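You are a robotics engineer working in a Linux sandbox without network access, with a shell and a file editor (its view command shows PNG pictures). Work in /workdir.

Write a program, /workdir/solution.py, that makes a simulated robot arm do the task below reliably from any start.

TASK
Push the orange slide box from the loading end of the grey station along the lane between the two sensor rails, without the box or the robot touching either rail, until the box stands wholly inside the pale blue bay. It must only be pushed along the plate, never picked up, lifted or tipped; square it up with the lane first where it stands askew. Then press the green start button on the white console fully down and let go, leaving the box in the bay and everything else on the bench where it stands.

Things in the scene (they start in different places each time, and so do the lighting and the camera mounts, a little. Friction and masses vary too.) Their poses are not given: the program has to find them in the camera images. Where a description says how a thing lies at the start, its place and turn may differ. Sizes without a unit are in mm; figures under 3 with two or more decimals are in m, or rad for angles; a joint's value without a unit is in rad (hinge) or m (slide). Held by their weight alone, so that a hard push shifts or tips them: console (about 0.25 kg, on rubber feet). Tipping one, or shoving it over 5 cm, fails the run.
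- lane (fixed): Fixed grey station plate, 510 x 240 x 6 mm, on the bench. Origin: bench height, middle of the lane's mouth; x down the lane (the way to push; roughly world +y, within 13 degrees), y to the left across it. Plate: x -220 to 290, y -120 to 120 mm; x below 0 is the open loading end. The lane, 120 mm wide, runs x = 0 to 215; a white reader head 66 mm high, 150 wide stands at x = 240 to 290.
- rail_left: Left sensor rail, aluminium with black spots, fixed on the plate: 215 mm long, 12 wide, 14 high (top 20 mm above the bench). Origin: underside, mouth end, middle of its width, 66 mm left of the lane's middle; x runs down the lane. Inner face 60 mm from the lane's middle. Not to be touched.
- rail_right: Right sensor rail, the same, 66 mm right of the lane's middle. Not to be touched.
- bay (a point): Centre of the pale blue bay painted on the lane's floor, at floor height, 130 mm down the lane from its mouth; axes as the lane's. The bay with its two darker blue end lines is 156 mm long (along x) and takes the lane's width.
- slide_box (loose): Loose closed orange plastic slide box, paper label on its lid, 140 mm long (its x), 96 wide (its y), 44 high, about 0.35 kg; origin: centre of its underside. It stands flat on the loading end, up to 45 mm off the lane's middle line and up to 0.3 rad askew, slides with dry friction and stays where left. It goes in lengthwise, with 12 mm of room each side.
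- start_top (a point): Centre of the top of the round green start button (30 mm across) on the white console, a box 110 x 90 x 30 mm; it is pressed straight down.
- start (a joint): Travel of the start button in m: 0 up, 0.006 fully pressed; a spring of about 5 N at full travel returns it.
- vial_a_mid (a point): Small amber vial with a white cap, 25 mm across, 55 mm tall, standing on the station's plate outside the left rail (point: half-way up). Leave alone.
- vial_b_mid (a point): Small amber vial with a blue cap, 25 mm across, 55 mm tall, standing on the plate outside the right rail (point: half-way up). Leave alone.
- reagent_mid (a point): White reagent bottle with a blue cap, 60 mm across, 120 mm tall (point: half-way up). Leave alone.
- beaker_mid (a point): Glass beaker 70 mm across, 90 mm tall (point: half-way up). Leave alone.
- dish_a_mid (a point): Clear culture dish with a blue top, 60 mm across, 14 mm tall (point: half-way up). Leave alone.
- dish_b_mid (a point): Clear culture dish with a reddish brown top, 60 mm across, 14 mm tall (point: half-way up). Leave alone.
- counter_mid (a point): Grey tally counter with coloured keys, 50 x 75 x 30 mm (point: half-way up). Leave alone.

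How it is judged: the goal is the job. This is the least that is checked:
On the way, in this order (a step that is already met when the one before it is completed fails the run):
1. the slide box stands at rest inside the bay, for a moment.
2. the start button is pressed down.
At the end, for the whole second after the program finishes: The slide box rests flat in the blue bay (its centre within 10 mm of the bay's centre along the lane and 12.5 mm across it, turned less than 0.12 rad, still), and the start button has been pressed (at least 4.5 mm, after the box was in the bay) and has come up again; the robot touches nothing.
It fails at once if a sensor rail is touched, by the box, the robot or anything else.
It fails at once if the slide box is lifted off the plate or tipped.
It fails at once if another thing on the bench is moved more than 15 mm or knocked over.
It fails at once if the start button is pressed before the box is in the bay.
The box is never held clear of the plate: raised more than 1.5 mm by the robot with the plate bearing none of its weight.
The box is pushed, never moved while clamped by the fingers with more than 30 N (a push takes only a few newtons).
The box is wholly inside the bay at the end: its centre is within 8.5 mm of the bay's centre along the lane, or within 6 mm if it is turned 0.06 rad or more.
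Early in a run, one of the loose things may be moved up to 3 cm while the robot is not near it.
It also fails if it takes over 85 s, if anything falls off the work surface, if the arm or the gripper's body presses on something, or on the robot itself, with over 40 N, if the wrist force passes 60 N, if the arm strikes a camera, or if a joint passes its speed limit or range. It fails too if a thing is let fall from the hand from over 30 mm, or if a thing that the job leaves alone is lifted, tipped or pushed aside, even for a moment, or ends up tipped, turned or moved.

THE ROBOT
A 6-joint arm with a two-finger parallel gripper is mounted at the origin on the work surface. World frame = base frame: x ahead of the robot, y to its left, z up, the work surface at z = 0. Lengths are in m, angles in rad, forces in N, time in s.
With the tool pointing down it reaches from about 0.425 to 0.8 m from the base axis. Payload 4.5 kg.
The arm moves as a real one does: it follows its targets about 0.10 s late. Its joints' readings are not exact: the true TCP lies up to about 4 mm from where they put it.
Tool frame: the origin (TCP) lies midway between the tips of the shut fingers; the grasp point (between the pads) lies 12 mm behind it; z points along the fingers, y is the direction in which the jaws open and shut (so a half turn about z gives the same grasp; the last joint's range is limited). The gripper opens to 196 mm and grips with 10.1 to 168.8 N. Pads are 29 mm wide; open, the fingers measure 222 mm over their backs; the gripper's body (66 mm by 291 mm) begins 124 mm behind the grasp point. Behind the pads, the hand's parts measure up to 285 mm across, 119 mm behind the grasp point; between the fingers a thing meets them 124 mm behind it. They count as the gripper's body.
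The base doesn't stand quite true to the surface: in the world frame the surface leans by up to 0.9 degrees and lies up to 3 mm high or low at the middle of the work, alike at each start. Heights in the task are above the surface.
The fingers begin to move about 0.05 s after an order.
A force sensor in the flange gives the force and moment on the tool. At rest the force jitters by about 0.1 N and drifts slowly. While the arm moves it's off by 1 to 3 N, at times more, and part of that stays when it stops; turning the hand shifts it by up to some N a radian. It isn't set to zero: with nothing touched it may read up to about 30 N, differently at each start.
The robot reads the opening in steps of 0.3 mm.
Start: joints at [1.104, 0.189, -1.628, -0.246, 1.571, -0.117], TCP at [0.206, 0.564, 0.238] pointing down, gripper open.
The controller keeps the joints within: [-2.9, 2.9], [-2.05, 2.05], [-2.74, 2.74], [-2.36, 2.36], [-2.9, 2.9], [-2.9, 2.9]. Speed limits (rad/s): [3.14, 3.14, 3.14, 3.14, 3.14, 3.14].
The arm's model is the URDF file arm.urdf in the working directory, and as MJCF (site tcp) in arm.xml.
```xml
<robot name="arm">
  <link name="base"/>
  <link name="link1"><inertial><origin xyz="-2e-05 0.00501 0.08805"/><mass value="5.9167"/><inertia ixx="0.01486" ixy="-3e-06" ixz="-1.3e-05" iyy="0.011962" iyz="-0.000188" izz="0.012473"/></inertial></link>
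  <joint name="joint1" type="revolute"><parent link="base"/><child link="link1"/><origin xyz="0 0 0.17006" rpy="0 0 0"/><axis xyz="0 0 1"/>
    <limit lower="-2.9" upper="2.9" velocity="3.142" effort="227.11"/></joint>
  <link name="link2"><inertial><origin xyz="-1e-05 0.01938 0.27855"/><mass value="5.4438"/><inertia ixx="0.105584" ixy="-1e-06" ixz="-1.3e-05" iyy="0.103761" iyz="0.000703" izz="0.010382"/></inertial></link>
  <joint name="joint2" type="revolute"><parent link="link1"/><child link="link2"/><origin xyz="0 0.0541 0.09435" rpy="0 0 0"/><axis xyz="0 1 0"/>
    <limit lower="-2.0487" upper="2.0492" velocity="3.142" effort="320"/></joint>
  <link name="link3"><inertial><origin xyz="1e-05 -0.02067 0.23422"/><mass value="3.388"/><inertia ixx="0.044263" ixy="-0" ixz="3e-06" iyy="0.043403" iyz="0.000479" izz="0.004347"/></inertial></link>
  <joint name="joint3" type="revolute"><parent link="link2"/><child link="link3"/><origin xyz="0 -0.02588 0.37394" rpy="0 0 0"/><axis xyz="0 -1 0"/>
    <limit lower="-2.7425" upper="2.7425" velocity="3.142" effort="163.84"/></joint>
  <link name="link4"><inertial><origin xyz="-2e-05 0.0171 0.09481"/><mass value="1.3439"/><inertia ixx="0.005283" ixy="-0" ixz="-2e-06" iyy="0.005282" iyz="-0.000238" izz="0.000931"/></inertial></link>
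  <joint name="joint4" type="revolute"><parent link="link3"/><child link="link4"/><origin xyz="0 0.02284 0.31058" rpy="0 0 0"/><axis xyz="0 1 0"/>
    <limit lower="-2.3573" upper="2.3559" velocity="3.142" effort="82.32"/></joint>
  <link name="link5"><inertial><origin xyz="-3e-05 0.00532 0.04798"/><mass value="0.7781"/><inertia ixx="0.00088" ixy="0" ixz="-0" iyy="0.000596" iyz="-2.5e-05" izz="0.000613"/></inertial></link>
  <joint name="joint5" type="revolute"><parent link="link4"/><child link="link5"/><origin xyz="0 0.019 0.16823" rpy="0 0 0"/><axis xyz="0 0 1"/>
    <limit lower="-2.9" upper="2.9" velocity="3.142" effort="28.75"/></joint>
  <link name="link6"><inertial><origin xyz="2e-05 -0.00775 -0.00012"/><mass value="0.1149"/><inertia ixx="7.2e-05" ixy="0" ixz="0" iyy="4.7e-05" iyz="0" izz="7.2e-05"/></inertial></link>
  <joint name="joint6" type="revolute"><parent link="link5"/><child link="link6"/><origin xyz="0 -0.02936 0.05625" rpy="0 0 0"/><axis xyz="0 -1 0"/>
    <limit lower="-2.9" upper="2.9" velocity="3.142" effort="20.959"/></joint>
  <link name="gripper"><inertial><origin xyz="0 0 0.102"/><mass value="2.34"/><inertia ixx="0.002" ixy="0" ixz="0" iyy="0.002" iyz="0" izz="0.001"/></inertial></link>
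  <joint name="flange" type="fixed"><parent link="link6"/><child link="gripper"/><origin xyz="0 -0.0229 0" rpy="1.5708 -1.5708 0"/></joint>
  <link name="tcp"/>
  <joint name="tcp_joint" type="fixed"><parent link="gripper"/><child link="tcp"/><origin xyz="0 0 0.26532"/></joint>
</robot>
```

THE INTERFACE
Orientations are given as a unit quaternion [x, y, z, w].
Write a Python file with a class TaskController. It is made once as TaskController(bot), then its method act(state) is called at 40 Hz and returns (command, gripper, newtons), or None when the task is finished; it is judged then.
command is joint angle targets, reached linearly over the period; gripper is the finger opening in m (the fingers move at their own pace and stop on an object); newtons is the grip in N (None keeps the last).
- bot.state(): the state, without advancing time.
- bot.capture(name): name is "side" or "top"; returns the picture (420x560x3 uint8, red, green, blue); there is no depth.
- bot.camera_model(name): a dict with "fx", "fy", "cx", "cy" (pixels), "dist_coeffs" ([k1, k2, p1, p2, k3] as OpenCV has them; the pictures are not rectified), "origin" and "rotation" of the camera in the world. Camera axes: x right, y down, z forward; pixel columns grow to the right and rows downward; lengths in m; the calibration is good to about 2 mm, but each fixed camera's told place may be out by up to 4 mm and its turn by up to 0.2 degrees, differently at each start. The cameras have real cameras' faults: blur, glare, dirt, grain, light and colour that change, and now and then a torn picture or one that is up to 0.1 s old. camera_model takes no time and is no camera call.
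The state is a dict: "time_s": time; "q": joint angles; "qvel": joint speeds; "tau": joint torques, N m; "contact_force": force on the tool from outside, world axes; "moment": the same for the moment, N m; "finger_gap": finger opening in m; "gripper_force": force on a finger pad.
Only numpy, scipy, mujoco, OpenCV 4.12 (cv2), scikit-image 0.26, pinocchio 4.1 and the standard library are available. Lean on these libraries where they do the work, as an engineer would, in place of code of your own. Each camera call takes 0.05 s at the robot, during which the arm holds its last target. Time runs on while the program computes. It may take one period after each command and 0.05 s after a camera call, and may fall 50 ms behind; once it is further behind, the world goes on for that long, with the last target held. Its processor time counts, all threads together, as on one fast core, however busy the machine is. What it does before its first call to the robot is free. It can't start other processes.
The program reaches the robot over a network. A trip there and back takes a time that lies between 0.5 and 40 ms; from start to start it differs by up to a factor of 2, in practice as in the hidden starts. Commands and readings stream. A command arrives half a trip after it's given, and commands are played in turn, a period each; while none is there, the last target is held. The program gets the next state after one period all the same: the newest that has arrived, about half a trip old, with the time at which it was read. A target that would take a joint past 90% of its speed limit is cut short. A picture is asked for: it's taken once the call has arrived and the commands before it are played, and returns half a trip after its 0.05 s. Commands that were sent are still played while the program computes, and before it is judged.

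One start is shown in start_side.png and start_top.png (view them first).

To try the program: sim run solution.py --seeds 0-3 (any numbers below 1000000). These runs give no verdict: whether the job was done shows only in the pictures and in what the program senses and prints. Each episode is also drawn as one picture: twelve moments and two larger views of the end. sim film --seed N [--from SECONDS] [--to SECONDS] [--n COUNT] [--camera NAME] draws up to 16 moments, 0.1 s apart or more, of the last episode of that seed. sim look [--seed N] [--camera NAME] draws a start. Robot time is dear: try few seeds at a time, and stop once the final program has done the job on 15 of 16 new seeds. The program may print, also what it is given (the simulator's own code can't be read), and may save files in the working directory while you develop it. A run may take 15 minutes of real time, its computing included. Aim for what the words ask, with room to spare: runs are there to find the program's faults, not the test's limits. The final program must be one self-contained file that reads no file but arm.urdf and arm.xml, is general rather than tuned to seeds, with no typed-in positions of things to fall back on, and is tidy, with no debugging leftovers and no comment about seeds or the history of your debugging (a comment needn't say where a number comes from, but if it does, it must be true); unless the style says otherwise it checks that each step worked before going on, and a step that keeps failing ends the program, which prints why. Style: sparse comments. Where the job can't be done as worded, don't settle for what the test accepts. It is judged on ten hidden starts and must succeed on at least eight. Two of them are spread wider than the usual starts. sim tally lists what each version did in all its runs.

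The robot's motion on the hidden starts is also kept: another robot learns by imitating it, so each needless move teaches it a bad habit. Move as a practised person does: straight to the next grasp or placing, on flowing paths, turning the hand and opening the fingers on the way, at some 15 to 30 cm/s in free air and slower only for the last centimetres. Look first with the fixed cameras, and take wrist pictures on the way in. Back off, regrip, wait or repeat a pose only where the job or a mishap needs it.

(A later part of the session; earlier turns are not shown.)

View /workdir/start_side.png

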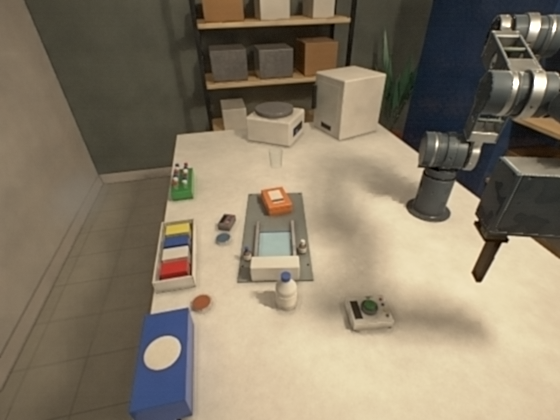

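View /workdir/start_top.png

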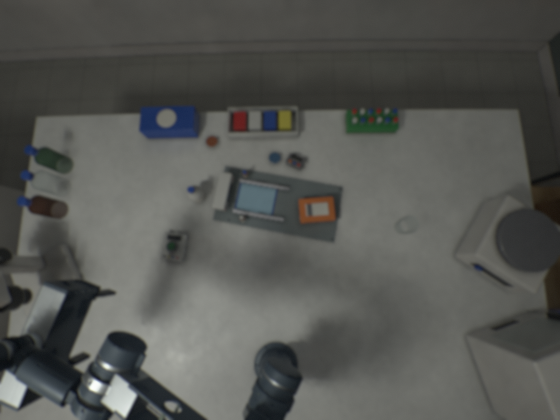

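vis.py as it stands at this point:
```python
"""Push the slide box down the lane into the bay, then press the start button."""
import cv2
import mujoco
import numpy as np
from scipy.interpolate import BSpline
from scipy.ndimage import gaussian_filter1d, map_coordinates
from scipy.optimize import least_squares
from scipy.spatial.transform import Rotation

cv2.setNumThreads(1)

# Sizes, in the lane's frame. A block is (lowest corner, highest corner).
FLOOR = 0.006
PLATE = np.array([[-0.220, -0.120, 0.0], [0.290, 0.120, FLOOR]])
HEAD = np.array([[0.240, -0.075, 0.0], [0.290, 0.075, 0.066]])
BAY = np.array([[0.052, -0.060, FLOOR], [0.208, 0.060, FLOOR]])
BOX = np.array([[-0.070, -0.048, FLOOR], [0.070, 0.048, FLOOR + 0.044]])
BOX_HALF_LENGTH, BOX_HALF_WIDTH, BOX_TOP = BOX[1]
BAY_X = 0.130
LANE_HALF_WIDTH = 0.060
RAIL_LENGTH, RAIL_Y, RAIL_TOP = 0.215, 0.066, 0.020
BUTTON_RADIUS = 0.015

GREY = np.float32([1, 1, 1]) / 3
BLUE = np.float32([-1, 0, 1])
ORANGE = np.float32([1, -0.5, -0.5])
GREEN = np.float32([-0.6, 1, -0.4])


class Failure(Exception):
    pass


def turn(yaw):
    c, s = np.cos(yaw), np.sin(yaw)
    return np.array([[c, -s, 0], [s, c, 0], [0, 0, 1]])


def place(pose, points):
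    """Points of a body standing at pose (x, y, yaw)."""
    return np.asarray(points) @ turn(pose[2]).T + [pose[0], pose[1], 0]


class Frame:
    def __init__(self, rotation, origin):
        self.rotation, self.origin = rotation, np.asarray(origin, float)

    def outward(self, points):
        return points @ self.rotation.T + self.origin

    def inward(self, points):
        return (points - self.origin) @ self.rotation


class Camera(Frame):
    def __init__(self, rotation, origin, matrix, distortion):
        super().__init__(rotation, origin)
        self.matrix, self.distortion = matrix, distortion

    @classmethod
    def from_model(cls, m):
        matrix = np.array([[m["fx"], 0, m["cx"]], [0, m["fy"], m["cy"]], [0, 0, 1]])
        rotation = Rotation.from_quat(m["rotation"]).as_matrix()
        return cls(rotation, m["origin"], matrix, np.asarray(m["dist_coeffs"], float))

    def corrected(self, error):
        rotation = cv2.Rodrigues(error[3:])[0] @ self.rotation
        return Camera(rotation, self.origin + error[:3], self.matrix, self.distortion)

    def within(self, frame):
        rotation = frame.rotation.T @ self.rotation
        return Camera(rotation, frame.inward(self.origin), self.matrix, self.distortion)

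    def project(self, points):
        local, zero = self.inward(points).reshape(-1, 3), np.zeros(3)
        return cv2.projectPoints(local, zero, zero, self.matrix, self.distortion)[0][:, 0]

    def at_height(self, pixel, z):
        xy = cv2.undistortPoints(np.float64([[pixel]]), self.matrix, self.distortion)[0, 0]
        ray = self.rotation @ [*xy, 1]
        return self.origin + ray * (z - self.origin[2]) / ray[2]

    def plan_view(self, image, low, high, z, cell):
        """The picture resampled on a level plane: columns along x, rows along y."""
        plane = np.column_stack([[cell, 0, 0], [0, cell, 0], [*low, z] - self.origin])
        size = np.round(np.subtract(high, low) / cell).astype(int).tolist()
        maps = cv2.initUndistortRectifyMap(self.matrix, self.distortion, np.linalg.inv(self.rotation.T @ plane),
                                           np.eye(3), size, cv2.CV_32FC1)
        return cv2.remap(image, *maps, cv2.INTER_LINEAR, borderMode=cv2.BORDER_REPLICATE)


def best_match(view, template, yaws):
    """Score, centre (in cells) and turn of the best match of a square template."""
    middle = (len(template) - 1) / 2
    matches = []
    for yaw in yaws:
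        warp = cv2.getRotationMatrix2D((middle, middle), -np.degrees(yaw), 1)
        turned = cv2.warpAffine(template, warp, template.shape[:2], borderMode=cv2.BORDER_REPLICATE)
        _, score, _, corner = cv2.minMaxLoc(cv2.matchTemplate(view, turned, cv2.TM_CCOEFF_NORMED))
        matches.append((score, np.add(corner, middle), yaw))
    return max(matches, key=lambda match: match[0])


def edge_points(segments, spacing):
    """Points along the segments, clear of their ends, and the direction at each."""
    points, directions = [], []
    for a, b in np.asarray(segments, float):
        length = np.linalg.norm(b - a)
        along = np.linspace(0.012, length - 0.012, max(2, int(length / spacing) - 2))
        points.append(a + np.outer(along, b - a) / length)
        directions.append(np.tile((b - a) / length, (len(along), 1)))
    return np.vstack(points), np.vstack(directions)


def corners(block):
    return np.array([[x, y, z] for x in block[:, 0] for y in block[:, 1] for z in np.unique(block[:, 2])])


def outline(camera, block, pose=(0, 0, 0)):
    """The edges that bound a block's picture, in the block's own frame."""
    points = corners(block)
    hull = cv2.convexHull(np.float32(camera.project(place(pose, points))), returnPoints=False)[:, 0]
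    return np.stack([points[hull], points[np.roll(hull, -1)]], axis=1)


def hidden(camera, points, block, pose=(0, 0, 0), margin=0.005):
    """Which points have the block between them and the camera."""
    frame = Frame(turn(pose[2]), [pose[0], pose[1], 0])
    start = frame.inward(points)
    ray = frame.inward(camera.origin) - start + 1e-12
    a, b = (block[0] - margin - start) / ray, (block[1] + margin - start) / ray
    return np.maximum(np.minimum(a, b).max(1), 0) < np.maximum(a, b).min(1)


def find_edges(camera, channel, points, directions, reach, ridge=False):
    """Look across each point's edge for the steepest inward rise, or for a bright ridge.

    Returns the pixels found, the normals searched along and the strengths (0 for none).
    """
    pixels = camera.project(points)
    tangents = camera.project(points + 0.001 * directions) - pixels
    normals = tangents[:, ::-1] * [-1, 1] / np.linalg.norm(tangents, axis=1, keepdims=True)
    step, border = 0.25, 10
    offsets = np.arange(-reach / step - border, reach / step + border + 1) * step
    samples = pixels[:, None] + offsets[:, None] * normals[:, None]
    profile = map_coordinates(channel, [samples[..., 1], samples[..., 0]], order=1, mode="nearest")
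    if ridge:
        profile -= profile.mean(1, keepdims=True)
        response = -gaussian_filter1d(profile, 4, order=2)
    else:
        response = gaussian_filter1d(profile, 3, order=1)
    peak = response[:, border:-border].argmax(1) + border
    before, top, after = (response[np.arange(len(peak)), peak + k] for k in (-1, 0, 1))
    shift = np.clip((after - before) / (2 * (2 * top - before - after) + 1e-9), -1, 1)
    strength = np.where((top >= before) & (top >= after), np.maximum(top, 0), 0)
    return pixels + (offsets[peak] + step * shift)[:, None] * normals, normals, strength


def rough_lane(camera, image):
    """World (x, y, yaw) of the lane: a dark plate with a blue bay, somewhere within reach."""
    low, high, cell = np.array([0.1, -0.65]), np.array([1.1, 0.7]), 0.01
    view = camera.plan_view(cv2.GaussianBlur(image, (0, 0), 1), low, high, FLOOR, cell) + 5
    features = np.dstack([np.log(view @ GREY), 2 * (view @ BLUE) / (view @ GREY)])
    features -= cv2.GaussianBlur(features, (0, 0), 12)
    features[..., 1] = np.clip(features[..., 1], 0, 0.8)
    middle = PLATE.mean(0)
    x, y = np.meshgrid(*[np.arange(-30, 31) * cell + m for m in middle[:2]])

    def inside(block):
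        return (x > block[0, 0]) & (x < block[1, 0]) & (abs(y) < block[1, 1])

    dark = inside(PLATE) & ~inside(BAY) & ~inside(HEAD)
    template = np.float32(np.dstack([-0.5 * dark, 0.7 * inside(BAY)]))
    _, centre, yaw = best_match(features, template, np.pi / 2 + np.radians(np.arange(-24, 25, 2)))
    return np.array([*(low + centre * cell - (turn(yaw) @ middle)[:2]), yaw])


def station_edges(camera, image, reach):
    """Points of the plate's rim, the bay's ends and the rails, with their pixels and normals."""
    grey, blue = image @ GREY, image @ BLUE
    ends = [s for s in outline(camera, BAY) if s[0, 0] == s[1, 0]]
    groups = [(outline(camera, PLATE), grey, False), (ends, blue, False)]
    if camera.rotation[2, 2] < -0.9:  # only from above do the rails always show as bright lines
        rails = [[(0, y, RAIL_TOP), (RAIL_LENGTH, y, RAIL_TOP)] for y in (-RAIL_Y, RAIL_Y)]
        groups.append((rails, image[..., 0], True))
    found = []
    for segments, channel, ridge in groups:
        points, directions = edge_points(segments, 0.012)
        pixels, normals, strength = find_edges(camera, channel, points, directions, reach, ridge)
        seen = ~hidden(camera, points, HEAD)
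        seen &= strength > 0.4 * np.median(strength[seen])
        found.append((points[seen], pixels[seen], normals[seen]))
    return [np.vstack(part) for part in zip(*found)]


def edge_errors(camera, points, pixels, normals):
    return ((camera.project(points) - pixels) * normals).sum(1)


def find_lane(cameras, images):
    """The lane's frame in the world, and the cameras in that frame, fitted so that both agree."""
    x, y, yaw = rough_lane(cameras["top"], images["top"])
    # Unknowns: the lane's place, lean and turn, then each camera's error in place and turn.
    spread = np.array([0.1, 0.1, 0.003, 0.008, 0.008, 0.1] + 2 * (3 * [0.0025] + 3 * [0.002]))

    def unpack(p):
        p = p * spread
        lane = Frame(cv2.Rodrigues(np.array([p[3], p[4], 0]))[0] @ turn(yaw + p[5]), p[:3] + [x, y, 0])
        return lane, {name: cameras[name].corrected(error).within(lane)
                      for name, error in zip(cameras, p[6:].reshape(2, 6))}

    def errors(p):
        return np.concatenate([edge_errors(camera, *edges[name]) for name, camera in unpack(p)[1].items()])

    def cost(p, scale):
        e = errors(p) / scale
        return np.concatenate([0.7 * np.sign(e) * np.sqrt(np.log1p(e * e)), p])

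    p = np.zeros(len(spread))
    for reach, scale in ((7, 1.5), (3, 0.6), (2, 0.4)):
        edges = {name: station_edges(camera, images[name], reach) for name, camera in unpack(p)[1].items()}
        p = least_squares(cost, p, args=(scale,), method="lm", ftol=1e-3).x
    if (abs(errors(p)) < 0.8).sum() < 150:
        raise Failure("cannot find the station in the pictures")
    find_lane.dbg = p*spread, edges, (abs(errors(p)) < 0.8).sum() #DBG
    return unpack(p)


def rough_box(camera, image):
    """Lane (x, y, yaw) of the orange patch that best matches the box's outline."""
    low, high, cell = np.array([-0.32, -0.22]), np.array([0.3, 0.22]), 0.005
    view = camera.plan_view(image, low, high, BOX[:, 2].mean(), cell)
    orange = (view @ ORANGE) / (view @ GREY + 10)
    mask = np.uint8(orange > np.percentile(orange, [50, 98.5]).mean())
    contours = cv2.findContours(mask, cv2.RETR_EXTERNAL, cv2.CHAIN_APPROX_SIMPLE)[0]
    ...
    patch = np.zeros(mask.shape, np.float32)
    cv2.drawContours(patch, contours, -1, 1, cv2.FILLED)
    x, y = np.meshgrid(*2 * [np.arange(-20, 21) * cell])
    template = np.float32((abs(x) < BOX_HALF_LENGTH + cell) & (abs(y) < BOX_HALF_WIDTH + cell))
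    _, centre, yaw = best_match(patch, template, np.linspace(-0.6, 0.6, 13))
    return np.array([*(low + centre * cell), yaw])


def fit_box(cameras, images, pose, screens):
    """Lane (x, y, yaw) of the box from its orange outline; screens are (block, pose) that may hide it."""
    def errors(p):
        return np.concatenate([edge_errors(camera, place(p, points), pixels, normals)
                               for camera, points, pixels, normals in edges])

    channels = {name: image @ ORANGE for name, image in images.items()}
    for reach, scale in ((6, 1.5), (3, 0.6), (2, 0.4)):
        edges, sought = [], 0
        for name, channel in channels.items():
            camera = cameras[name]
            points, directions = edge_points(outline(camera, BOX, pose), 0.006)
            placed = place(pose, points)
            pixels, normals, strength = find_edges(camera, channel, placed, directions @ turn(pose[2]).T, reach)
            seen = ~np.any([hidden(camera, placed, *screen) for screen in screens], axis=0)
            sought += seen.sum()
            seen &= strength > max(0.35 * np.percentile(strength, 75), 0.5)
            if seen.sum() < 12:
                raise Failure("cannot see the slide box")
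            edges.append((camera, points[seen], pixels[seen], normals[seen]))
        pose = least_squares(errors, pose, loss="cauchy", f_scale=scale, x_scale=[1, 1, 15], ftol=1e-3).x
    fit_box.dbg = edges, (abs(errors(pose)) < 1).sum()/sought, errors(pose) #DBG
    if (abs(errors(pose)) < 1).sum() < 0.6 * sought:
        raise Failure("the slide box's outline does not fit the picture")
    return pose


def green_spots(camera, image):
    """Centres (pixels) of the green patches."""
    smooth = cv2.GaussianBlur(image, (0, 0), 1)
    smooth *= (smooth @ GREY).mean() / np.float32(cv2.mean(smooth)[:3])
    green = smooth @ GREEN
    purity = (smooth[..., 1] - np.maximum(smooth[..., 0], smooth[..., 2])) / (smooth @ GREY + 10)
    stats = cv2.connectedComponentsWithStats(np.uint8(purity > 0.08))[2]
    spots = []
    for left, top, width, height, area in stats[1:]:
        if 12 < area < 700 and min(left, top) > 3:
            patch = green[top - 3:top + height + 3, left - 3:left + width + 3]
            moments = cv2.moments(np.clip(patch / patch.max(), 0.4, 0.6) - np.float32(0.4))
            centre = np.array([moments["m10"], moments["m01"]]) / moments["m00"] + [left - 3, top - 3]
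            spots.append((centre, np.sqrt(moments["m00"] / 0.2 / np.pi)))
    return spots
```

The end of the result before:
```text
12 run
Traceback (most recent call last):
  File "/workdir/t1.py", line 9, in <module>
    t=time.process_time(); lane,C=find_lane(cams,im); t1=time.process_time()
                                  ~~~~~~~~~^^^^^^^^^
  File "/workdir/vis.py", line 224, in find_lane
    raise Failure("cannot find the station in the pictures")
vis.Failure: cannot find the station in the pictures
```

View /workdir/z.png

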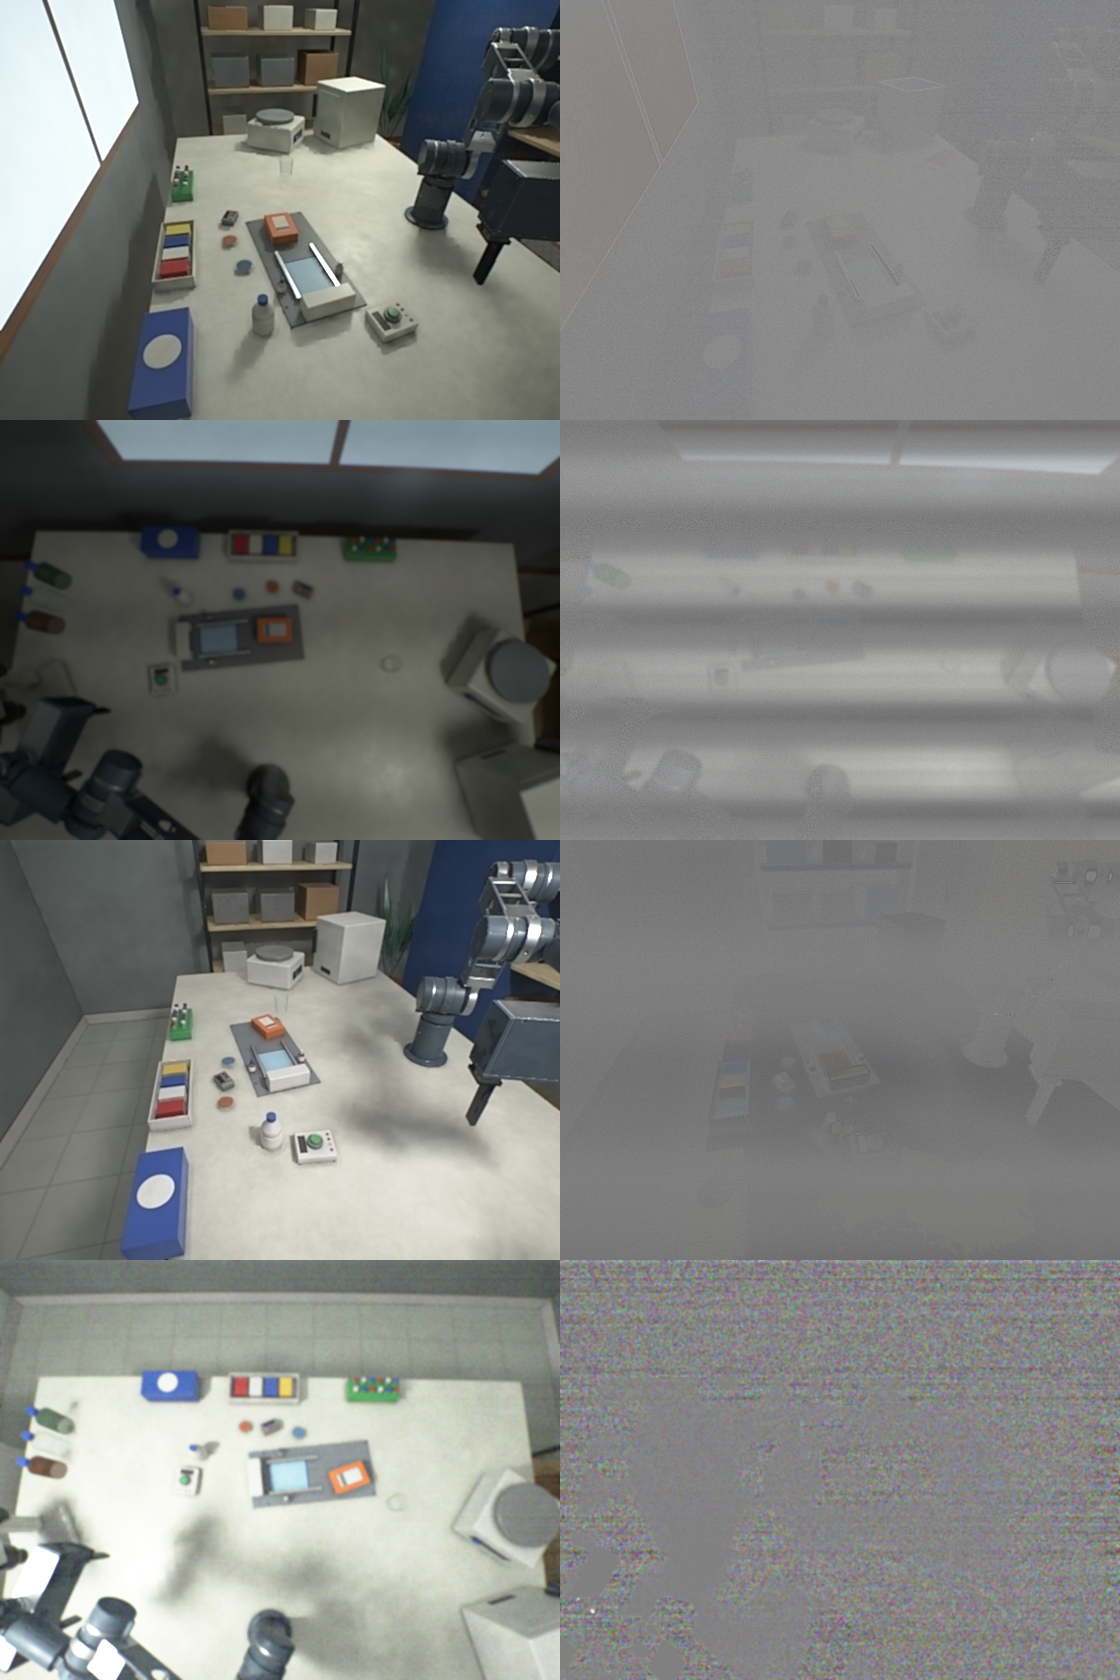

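```bash
cd /workdir; sed -i 's/(outline(camera, PLATE), grey,/(outline(camera, PLATE), -grey,/' vis.py; python3 t1.py | sed 's/array//g'
```

```text
g0.02533 [490.8 -74.   -0.7] 218 [ 4.7  0.5 21.7] [-122.7   -7.5  -50.7] [ -7.1   6.4 -74.7] [ 34.8  -8.9 -74.7] 0.84 t 0.082 0.010
       side [(([ 977.3, -317.1]), 10.8), (([527.7, 424.8]), 5.8)]
       top [(([828.2, 959.4]), 11.7), (([528.9, 426.2]), 3.3)]
g0.04125 [627.7   8.7  -0. ] 228 [ 0.1 -6.3 14.7] [-104.8   10.3 -100.6] [-4.8  2.2 -1.6] [-10.4   2.4   2.3] 1.00 t 0.085 0.008
       side [(([-1351.7, -2925.4]), 7.1), (([ -933.1, -1791.7]), 11.9), (([ 980.2, -331.4]), 10.9), (([443.7, 470.5]), 5.1)]
       top [(([827.8, 954.9]), 11.8), (([445.5, 466.4]), 3.5)]
g0.04501 [554.1  52.5  -0. ] 222 [ 8.9 -2.9 19.2] [-122.    33.1  197.1] [ -8.4   1.4 -33.5] [ 25.4   0.5 -63.6] 0.97 t 0.097 0.009
       side [(([ -856.5, -1796.2]), 15.1), (([ 986.4, -320.5]), 10.4), (([486.8, 480.6]), 5.7)]
       top [(([832.5, 956.6]), 11.1), (([486.9, 479.6]), 3.5)]
g0.04513 [508.8 -68.3   4.3] 227 [ 7.3  5.6 30.4] [-108.5   36.1  133.2] [ -8.    2.6 -32.3] [31.6  1.3 -0.9] 0.82 t 0.094 0.009
       side [(([ 975.9, -307.2]), 10.3), (([473.7, 469.8]), 5.6)]
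       top [(([836.9, 976.5]), 8.9), (([476.3, 470.9]), 3.3)]
g0.04540 [ 629.8 -108.9   -4.3] 230 [ 3.4 -4.1  9. ] [-128.1  -12.1 -271.6] [ -6.7   1.  -16.5] [29.7 -8.9 88.1] 0.95 t 0.080 0.009
       side [(([ 984.9, -325.7]), 10.4), (([582.7, 402.7]), 5.3)]
       top [(([834. , 958.2]), 10.8), (([586. , 401.3]), 3.3)]
g0.05304 [634.6 -62.6   0.9] 232 [ 0.7  1.9 -6.9] [-115.    18.4 -257.9] [-3.6  0.9 21.5] [28.6 -4.3 36.4] 0.99 t 0.076 0.010
       side [(([ 985. , -310.1]), 10.1), (([482.5, 446. ]), 5.4)]
       top [(([1460.7, 1231.8]), 4.6), (([840. , 962.5]), 9.2), (([480.9, 441.2]), 3.3)]
g0.05404 [607.8  -3.    0.6] 234 [ 5.1  1.2 23.9] [-113.6  -12.2 -196.7] [-7.9  1.  17. ] [ 36.5  -8.8 -20.2] 0.95 t 0.093 0.011
       side [(([-1370.1, -2979.7]), 9.4), (([ -912.5, -1787.7]), 12.5), (([ 977.8, -333.6]), 10.5), (([449.9, 492.3]), 5.3)]
       top [(([823.5, 942.2]), 12.6), (([452.4, 494.8]), 3.4)]
g0.05644 [572.1 -56.    3. ] 233 [ 0.9 -1.  -2.6] [-126.2   -7.8 -200.6] [-4.   3.3 27.4] [ 35.2  -5.5 -26.8] 0.96 t 0.081 0.010
       side [(([ 985.4, -312.1]), 10.2), (([487.7, 475.3]), 5.7)]
       top [(([487. , 465.1]), 3.3)]
h0.02998 [594.4  94.    1.1] 225 [ 0.8 -1.2 20.2] [-107.9  -11.   -79.3] [ -5.6   5.8 -30.7] [-11.5   0.2  10. ] 0.79 t 0.081 0.010
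       side [(([ 977.5, -346.3]), 11.2), (([404.5, 439.1]), 5.5)]
       top [(([830.6, 945.3]), 11.9), (([405. , 436.4]), 3.5)]
h0.05148 [ 630.5 -188.2   -0.5] 239 [-3.2  6.6 16.2] [-111.2   37.   252. ] [  -9.2    4.5 -117.6] [35.4 -6.5 65.7] 0.80 t 0.087 0.010
       side [(([ -764.6, -1651.4]), 16.1), (([ 981. , -312.1]), 10.4), (([581.9, 361.5]), 5.0)]
       top [(([833.3, 967.9]), 10.2), (([584.8, 364.2]), 3.3)]
k0.01721 [ 511.  -179.9    2.9] 232 [3.5 5.1 8.6] [-124.7  -11.4   77.6] [ -6.5   5.  -37.8] [  36.2   -3.6 -139.8] 0.93 t 0.081 0.011
       side [(([ -731.5, -1706.2]), 9.2), (([ -748.1, -1542.2]), 11.1), (([ 976.6, -316.3]), 10.9), (([532.1, 384.5]), 5.3)]
       top [(([829.4, 962.5]), 11.1), (([534.4, 385.9]), 3.6)]
k0.02803 [526.2 -41.9   2. ] 223 [ -5.    3.  -24.3] [-120.   -39.4  290.6] [ -7.7   4.5 -71.1] [ 32.7 -10.1  80.5] 0.82 t 0.075 0.009
       side [(([ 978.5, -335.2]), 11.2), (([447.2, 364.1]), 4.8)]
       top [(([824. , 935.7]), 12.6), (([443.1, 353.6]), 3.5)]
k0.03187 [498.7 -96.8   6.1] 232 [ 3.5  7.8 -2.4] [-121.9  -24.9 -231.4] [-9.3  1.9 -4. ] [36.2 -6.9 35.4] 0.96 t 0.082 0.009
       side [(([ 979.5, -335.5]), 11.8), (([530.8, 401.3]), 5.3)]
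       top [(([827.5, 942.5]), 12.7), (([532.4, 398.3]), 3.6)]
Traceback (most recent call last):
  File "/workdir/t1.py", line 18, in <module>
    t2=time.process_time();r=rough_box(C[k],im[k]);B[k]=fit_box(C,{k:im[k]},r,[(HEAD,)]);t3=time.process_time()
                                                        ~~~~~~~^^^^^^^^^^^^^^^^^^^^^^^^^
  File "/workdir/vis.py", line 268, in fit_box
    raise Failure("the slide box's outline does not fit the picture")
vis.Failure: the slide box's outline does not fit the picture
```

```bash
cd /workdir; cat > t2.py <<'E'
import pickle,glob,time
from vis import *
T=[]
for f in ['g0.02533','h0.05148','k0.02803','g0.04540']:
    d=pickle.load(open('data/%s.pkl'%f,'rb'))
    cams={n:Camera.from_model(m) for n,m in d['cam'].items()}
    im={n:np.float32(v[0]) for n,v in d['img'].items()}
    lane,C=find_lane(cams,im)
    B=fit_box(C,{'top':im['top']},rough_box(C['top'],im['top']),[(HEAD,)])
    row=[]
    for k,I in (('side',im['side']),('side',np.dstack([im['side']@ORANGE*2+30]*3)),('top',im['top'])):
        c=C[k].project(np.array([[-.09,0,0.02]]))[0].astype(int)-[35,28];S=9
        v=cv2.resize(np.uint8(I.clip(0,255))[c[1]:c[1]+56,c[0]:c[0]+70,::-1],None,fx=S,fy=S,interpolation=cv2.INTER_NEAREST)
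        for bl,po in((PLATE,(0,0,0)),(BAY,(0,0,0)),(BOX,B),(np.array([[0,.06,.02],[.215,.072,.02]]),(0,0,0)),(np.array([[0,-.072,.02],[.215,-.06,.02]]),(0,0,0))):
            u=(C[k].project(place(po,outline(C[k],bl,po)[:,0]))-c+.5)*S-.5
            cv2.polylines(v,[np.int32(u*16)],True,(0,255,0),1,cv2.LINE_AA,4)
        row.append(v)
    T.append(np.hstack(row))
cv2.imwrite('z.png',np.vstack(T))
E
python3 t2.py
```

View /workdir/z.png

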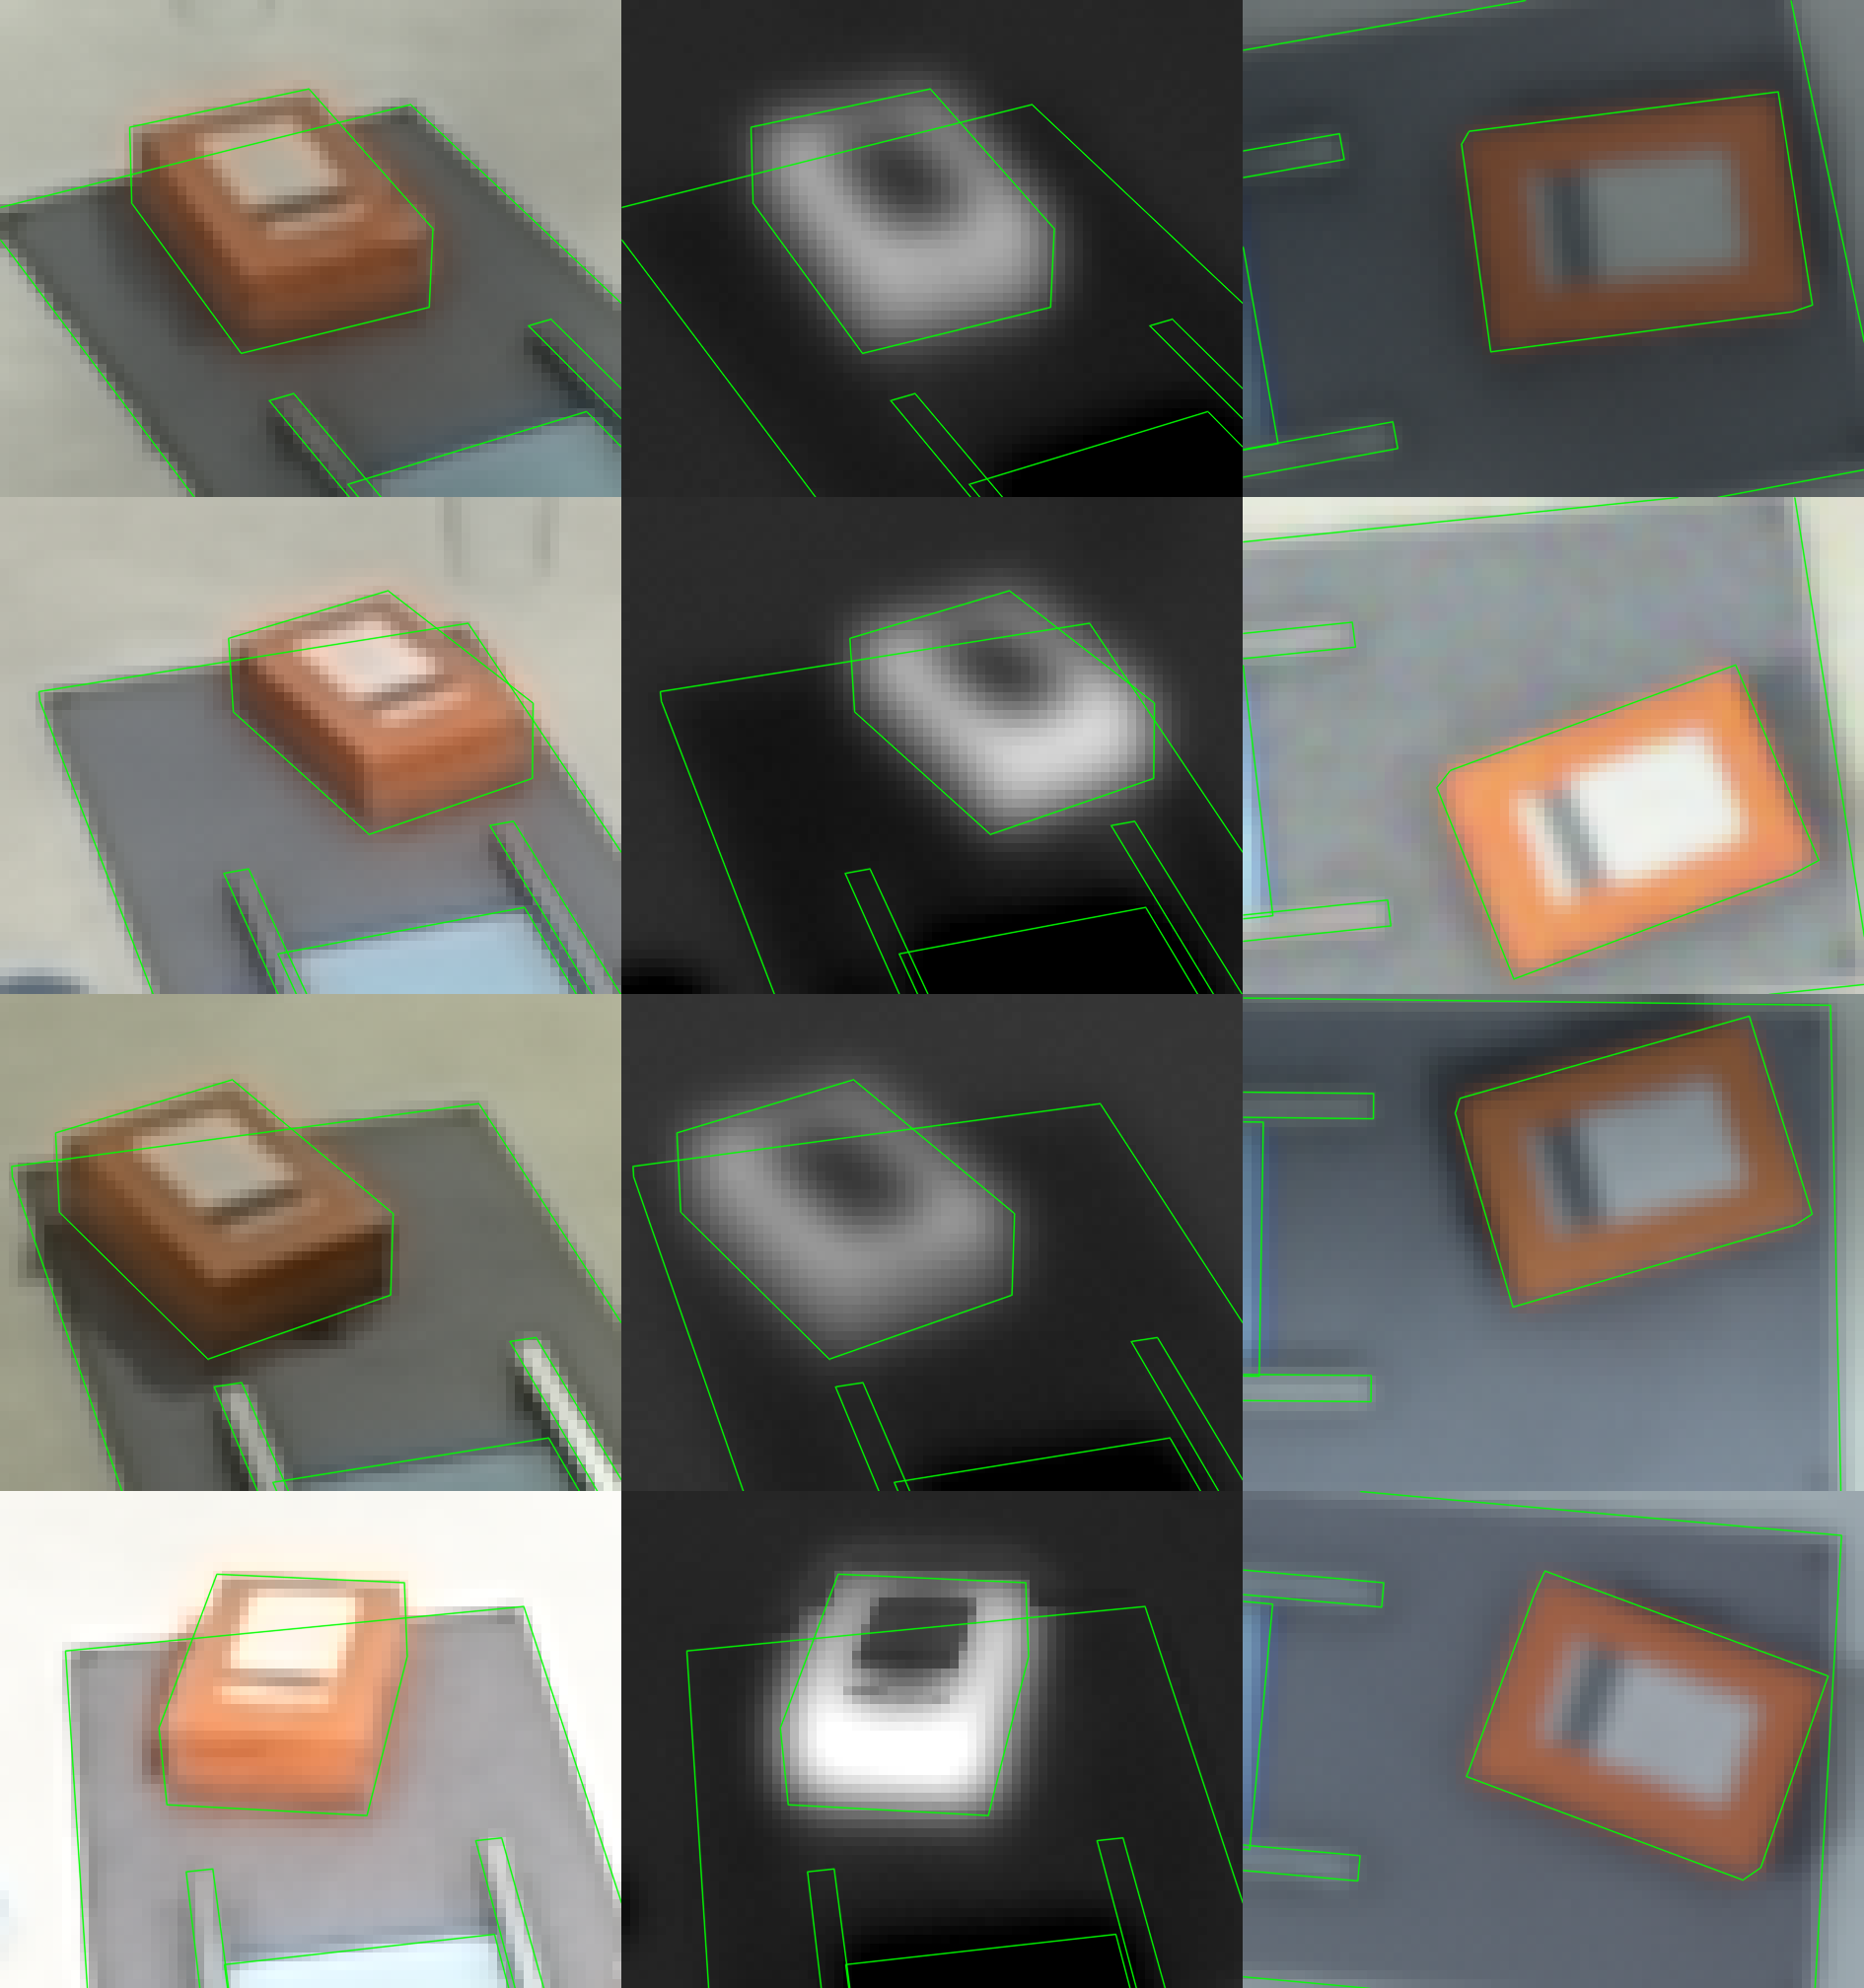

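```bash
cd /workdir; cat > t3.py <<'E'
import pickle,glob,time
from vis import *
from scipy.special import ndtr
np.set_printoptions(precision=1,suppress=True,linewidth=200)
T=[];S=[];P=[]
x,y=np.meshgrid(np.arange(-90,90.),np.arange(-70,70.));m=(abs(x)<58)&(abs(y)<38)
for f in sorted(glob.glob('data/[ghk]*.pkl')):
    d=pickle.load(open(f,'rb'))
    cams={n:Camera.from_model(m) for n,m in d['cam'].items()}
    im={n:np.float32(v).mean(0) for n,v in d['img'].items()}
    lane,C=find_lane(cams,im)
    B=fit_box(C,{'top':im['top']},rough_box(C['top'],im['top']),[(HEAD,)])
    F=Frame(turn(B[2]),[*B[:2],0])
    v,s=[C[k].within(F).plan_view(im[k],(-.09,-.07),(.09,.07),.05,.001) for k in('top','side')];T.append(v);S.append(s)
    o=[]
    for g in (v@GREY,s@GREY):
      def r(p):
        R=lambda a,b,c,d:(ndtr((x-a)/p[8])-ndtr((x-b)/p[8]))*(ndtr((y-c)/p[9])-ndtr((y-d)/p[9]))
        A=np.stack([x*0+1,R(*p[:4]),R(*p[4:8])],-1)[m]
        return A@np.linalg.lstsq(A,g[m])[0]-g[m]
      o+=list(least_squares(r,[-45,40,-28,28,20,30,-25,25,4,4]).x)
    P.append(o);print(np.array(o))
print(np.median(P,0),np.std(P,0),sep='\n')
L=T[:7]+[np.mean(T,0)],S[:7]+[np.mean(S,0)],T[7:15],S[7:15],T[14:22],S[14:22]
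cv2.imwrite('z.png',np.uint8(np.vstack([np.hstack(l) for l in L]))[...,::-1])
E
python3 t3.py
```

View /workdir/z.png

```text
[-44.6  46.6 -26.8  26.   22.8  39.  -26.   26.5   6.2   6.2 -47.4  45.8 -23.8  28.   20.9  36.5 -23.9  27.9   6.    3.8]
[-48.6  44.9 -24.1  30.2  21.3  38.3 -24.9  28.5   6.1   6.  -47.4  47.7 -22.1  29.1  22.3  40.7 -23.1  28.7   5.    2.9]
[-45.2  46.5 -27.2  25.2  22.2  38.  -24.7  25.4   5.6   5.7 -48.5  45.5 -26.   25.7  21.1  36.2 -24.6  25.7   4.7   3.2]
[-44.5  46.9 -26.7  25.3  22.9  38.  -25.5  25.3   5.9   5.8 -46.2  48.7 -25.2  25.9  23.4  38.1 -24.6  25.8   6.4   3.5]
[-45.8  47.7 -24.4  28.9  21.5  38.8 -24.1  27.2   5.7   5.8 -55.5  42.7 -26.5  27.5  22.1  27.  -26.7  25.4   6.8   3.4]
[-44.7  47.6 -23.4  29.1  21.8  38.3 -22.8  28.    5.7   5.7 -45.6  48.9 -22.9  28.6  22.5  38.5 -23.2  27.5   5.9   3.6]
[-48.4  43.9 -24.2  28.7  21.   38.  -24.6  27.7   5.9   6.  -50.6  44.  -24.   27.3  19.5  37.4 -24.6  26.2   5.3   3.3]
[-44.1  48.2 -25.7  26.9  23.7  36.5 -24.3  26.9   6.1   5.8 -45.4  51.  -23.4  28.   23.9  38.7 -22.4  27.9   6.2   3.1]
[-47.9  45.1 -24.1  28.7  21.   39.9 -23.7  28.    5.4   6.5 -46.7  47.1 -21.4  29.1  22.4  41.4 -22.3  27.8   4.4   3.1]
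[-45.   49.5 -27.1  27.7  23.8  37.2 -26.1  27.    5.4   5.3 -44.8  49.5 -24.9  27.1  21.7  38.2 -24.1  27.1   6.3   4.4]
[-43.8  48.5 -24.8  27.6  22.9  39.6 -23.9  26.7   5.6   5.9 -47.1  47.8 -23.4  28.2  20.7  36.9 -22.5  28.    7.3   3.6]
[-46.2  48.  -23.4  30.6  23.8  38.9 -24.1  26.4   6.5   6.8 -45.6  49.1 -22.9  29.2  24.4  42.5 -23.9  27.2   5.2   4. ]
[-46.3  44.6 -25.4  26.2  22.3  38.3 -24.8  26.9   5.7   5.4 -48.2  48.  -24.5  25.5  21.4  42.  -24.   26.3   5.8   3. ]
[-42.7  48.7 -26.8  25.   24.5  42.8 -26.6  25.    5.4   5.6 -50.3  46.7 -27.3  28.2  27.6  33.1 -24.8  28.1   6.8   4.4]
[-44.3  47.8 -26.9  25.3  22.8  38.4 -25.7  25.    5.9   5.6 -47.2  46.9 -27.3  23.5  21.   36.2 -26.2  23.5   5.7   3. ]
[-43.6  48.1 -24.4  27.2  23.2  37.9 -23.7  25.9   6.    5.6 -45.5  49.7 -24.   26.7  23.1  38.6 -23.9  26.2   5.7   3.3]
[-47.1  45.3 -25.6  29.8  22.4  39.3 -25.6  28.    5.6   5.6 -52.7  43.6 -24.2  28.8  34.2  22.  -25.2  27.6   5.7   3.3]
[-49.9  46.1 -26.9  30.7  27.5  35.5 -27.   27.7   6.6   5.9 -47.2  47.6 -25.   26.6  24.4  41.2 -25.1  25.4   5.1   3. ]
[-47.8  43.3 -25.7  26.6  22.9  36.6 -25.3  26.7   6.1   6.  -47.8  43.4 -23.8  25.8  21.6  39.9 -23.8  26.6   4.3   2.7]
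[-41.4  26.6 -22.9  28.   19.5  39.2 -57.1  32.8   4.1   5.1 -50.1  49.9 -22.6  30.4  29.8  38.  -23.6  29.8   8.1   3.8]
[-42.7  48.1 -25.4  27.   24.   38.5 -25.   26.7   5.8   5.9 -44.4  48.4 -23.6  27.2  24.9  36.1 -24.1  27.7   7.6   3.5]
[-47.2  45.1 -26.9  25.8  21.3  38.7 -26.   26.4   5.4   5.4 -49.7  43.7 -26.   25.5  20.2  37.8 -24.9  27.3   4.9   2.9]
[-45.1  46.7 -25.5  27.4  22.8  38.4 -24.9  26.8   5.8   5.8 -47.3  47.7 -24.   27.4  22.4  38.1 -24.1  27.2   5.7   3.3]
[2.1 4.5 1.4 1.8 1.6 1.4 6.8 1.6 0.5 0.4 2.6 2.3 1.6 1.6 3.3 4.6 1.1 1.3 1.  0.5]
```

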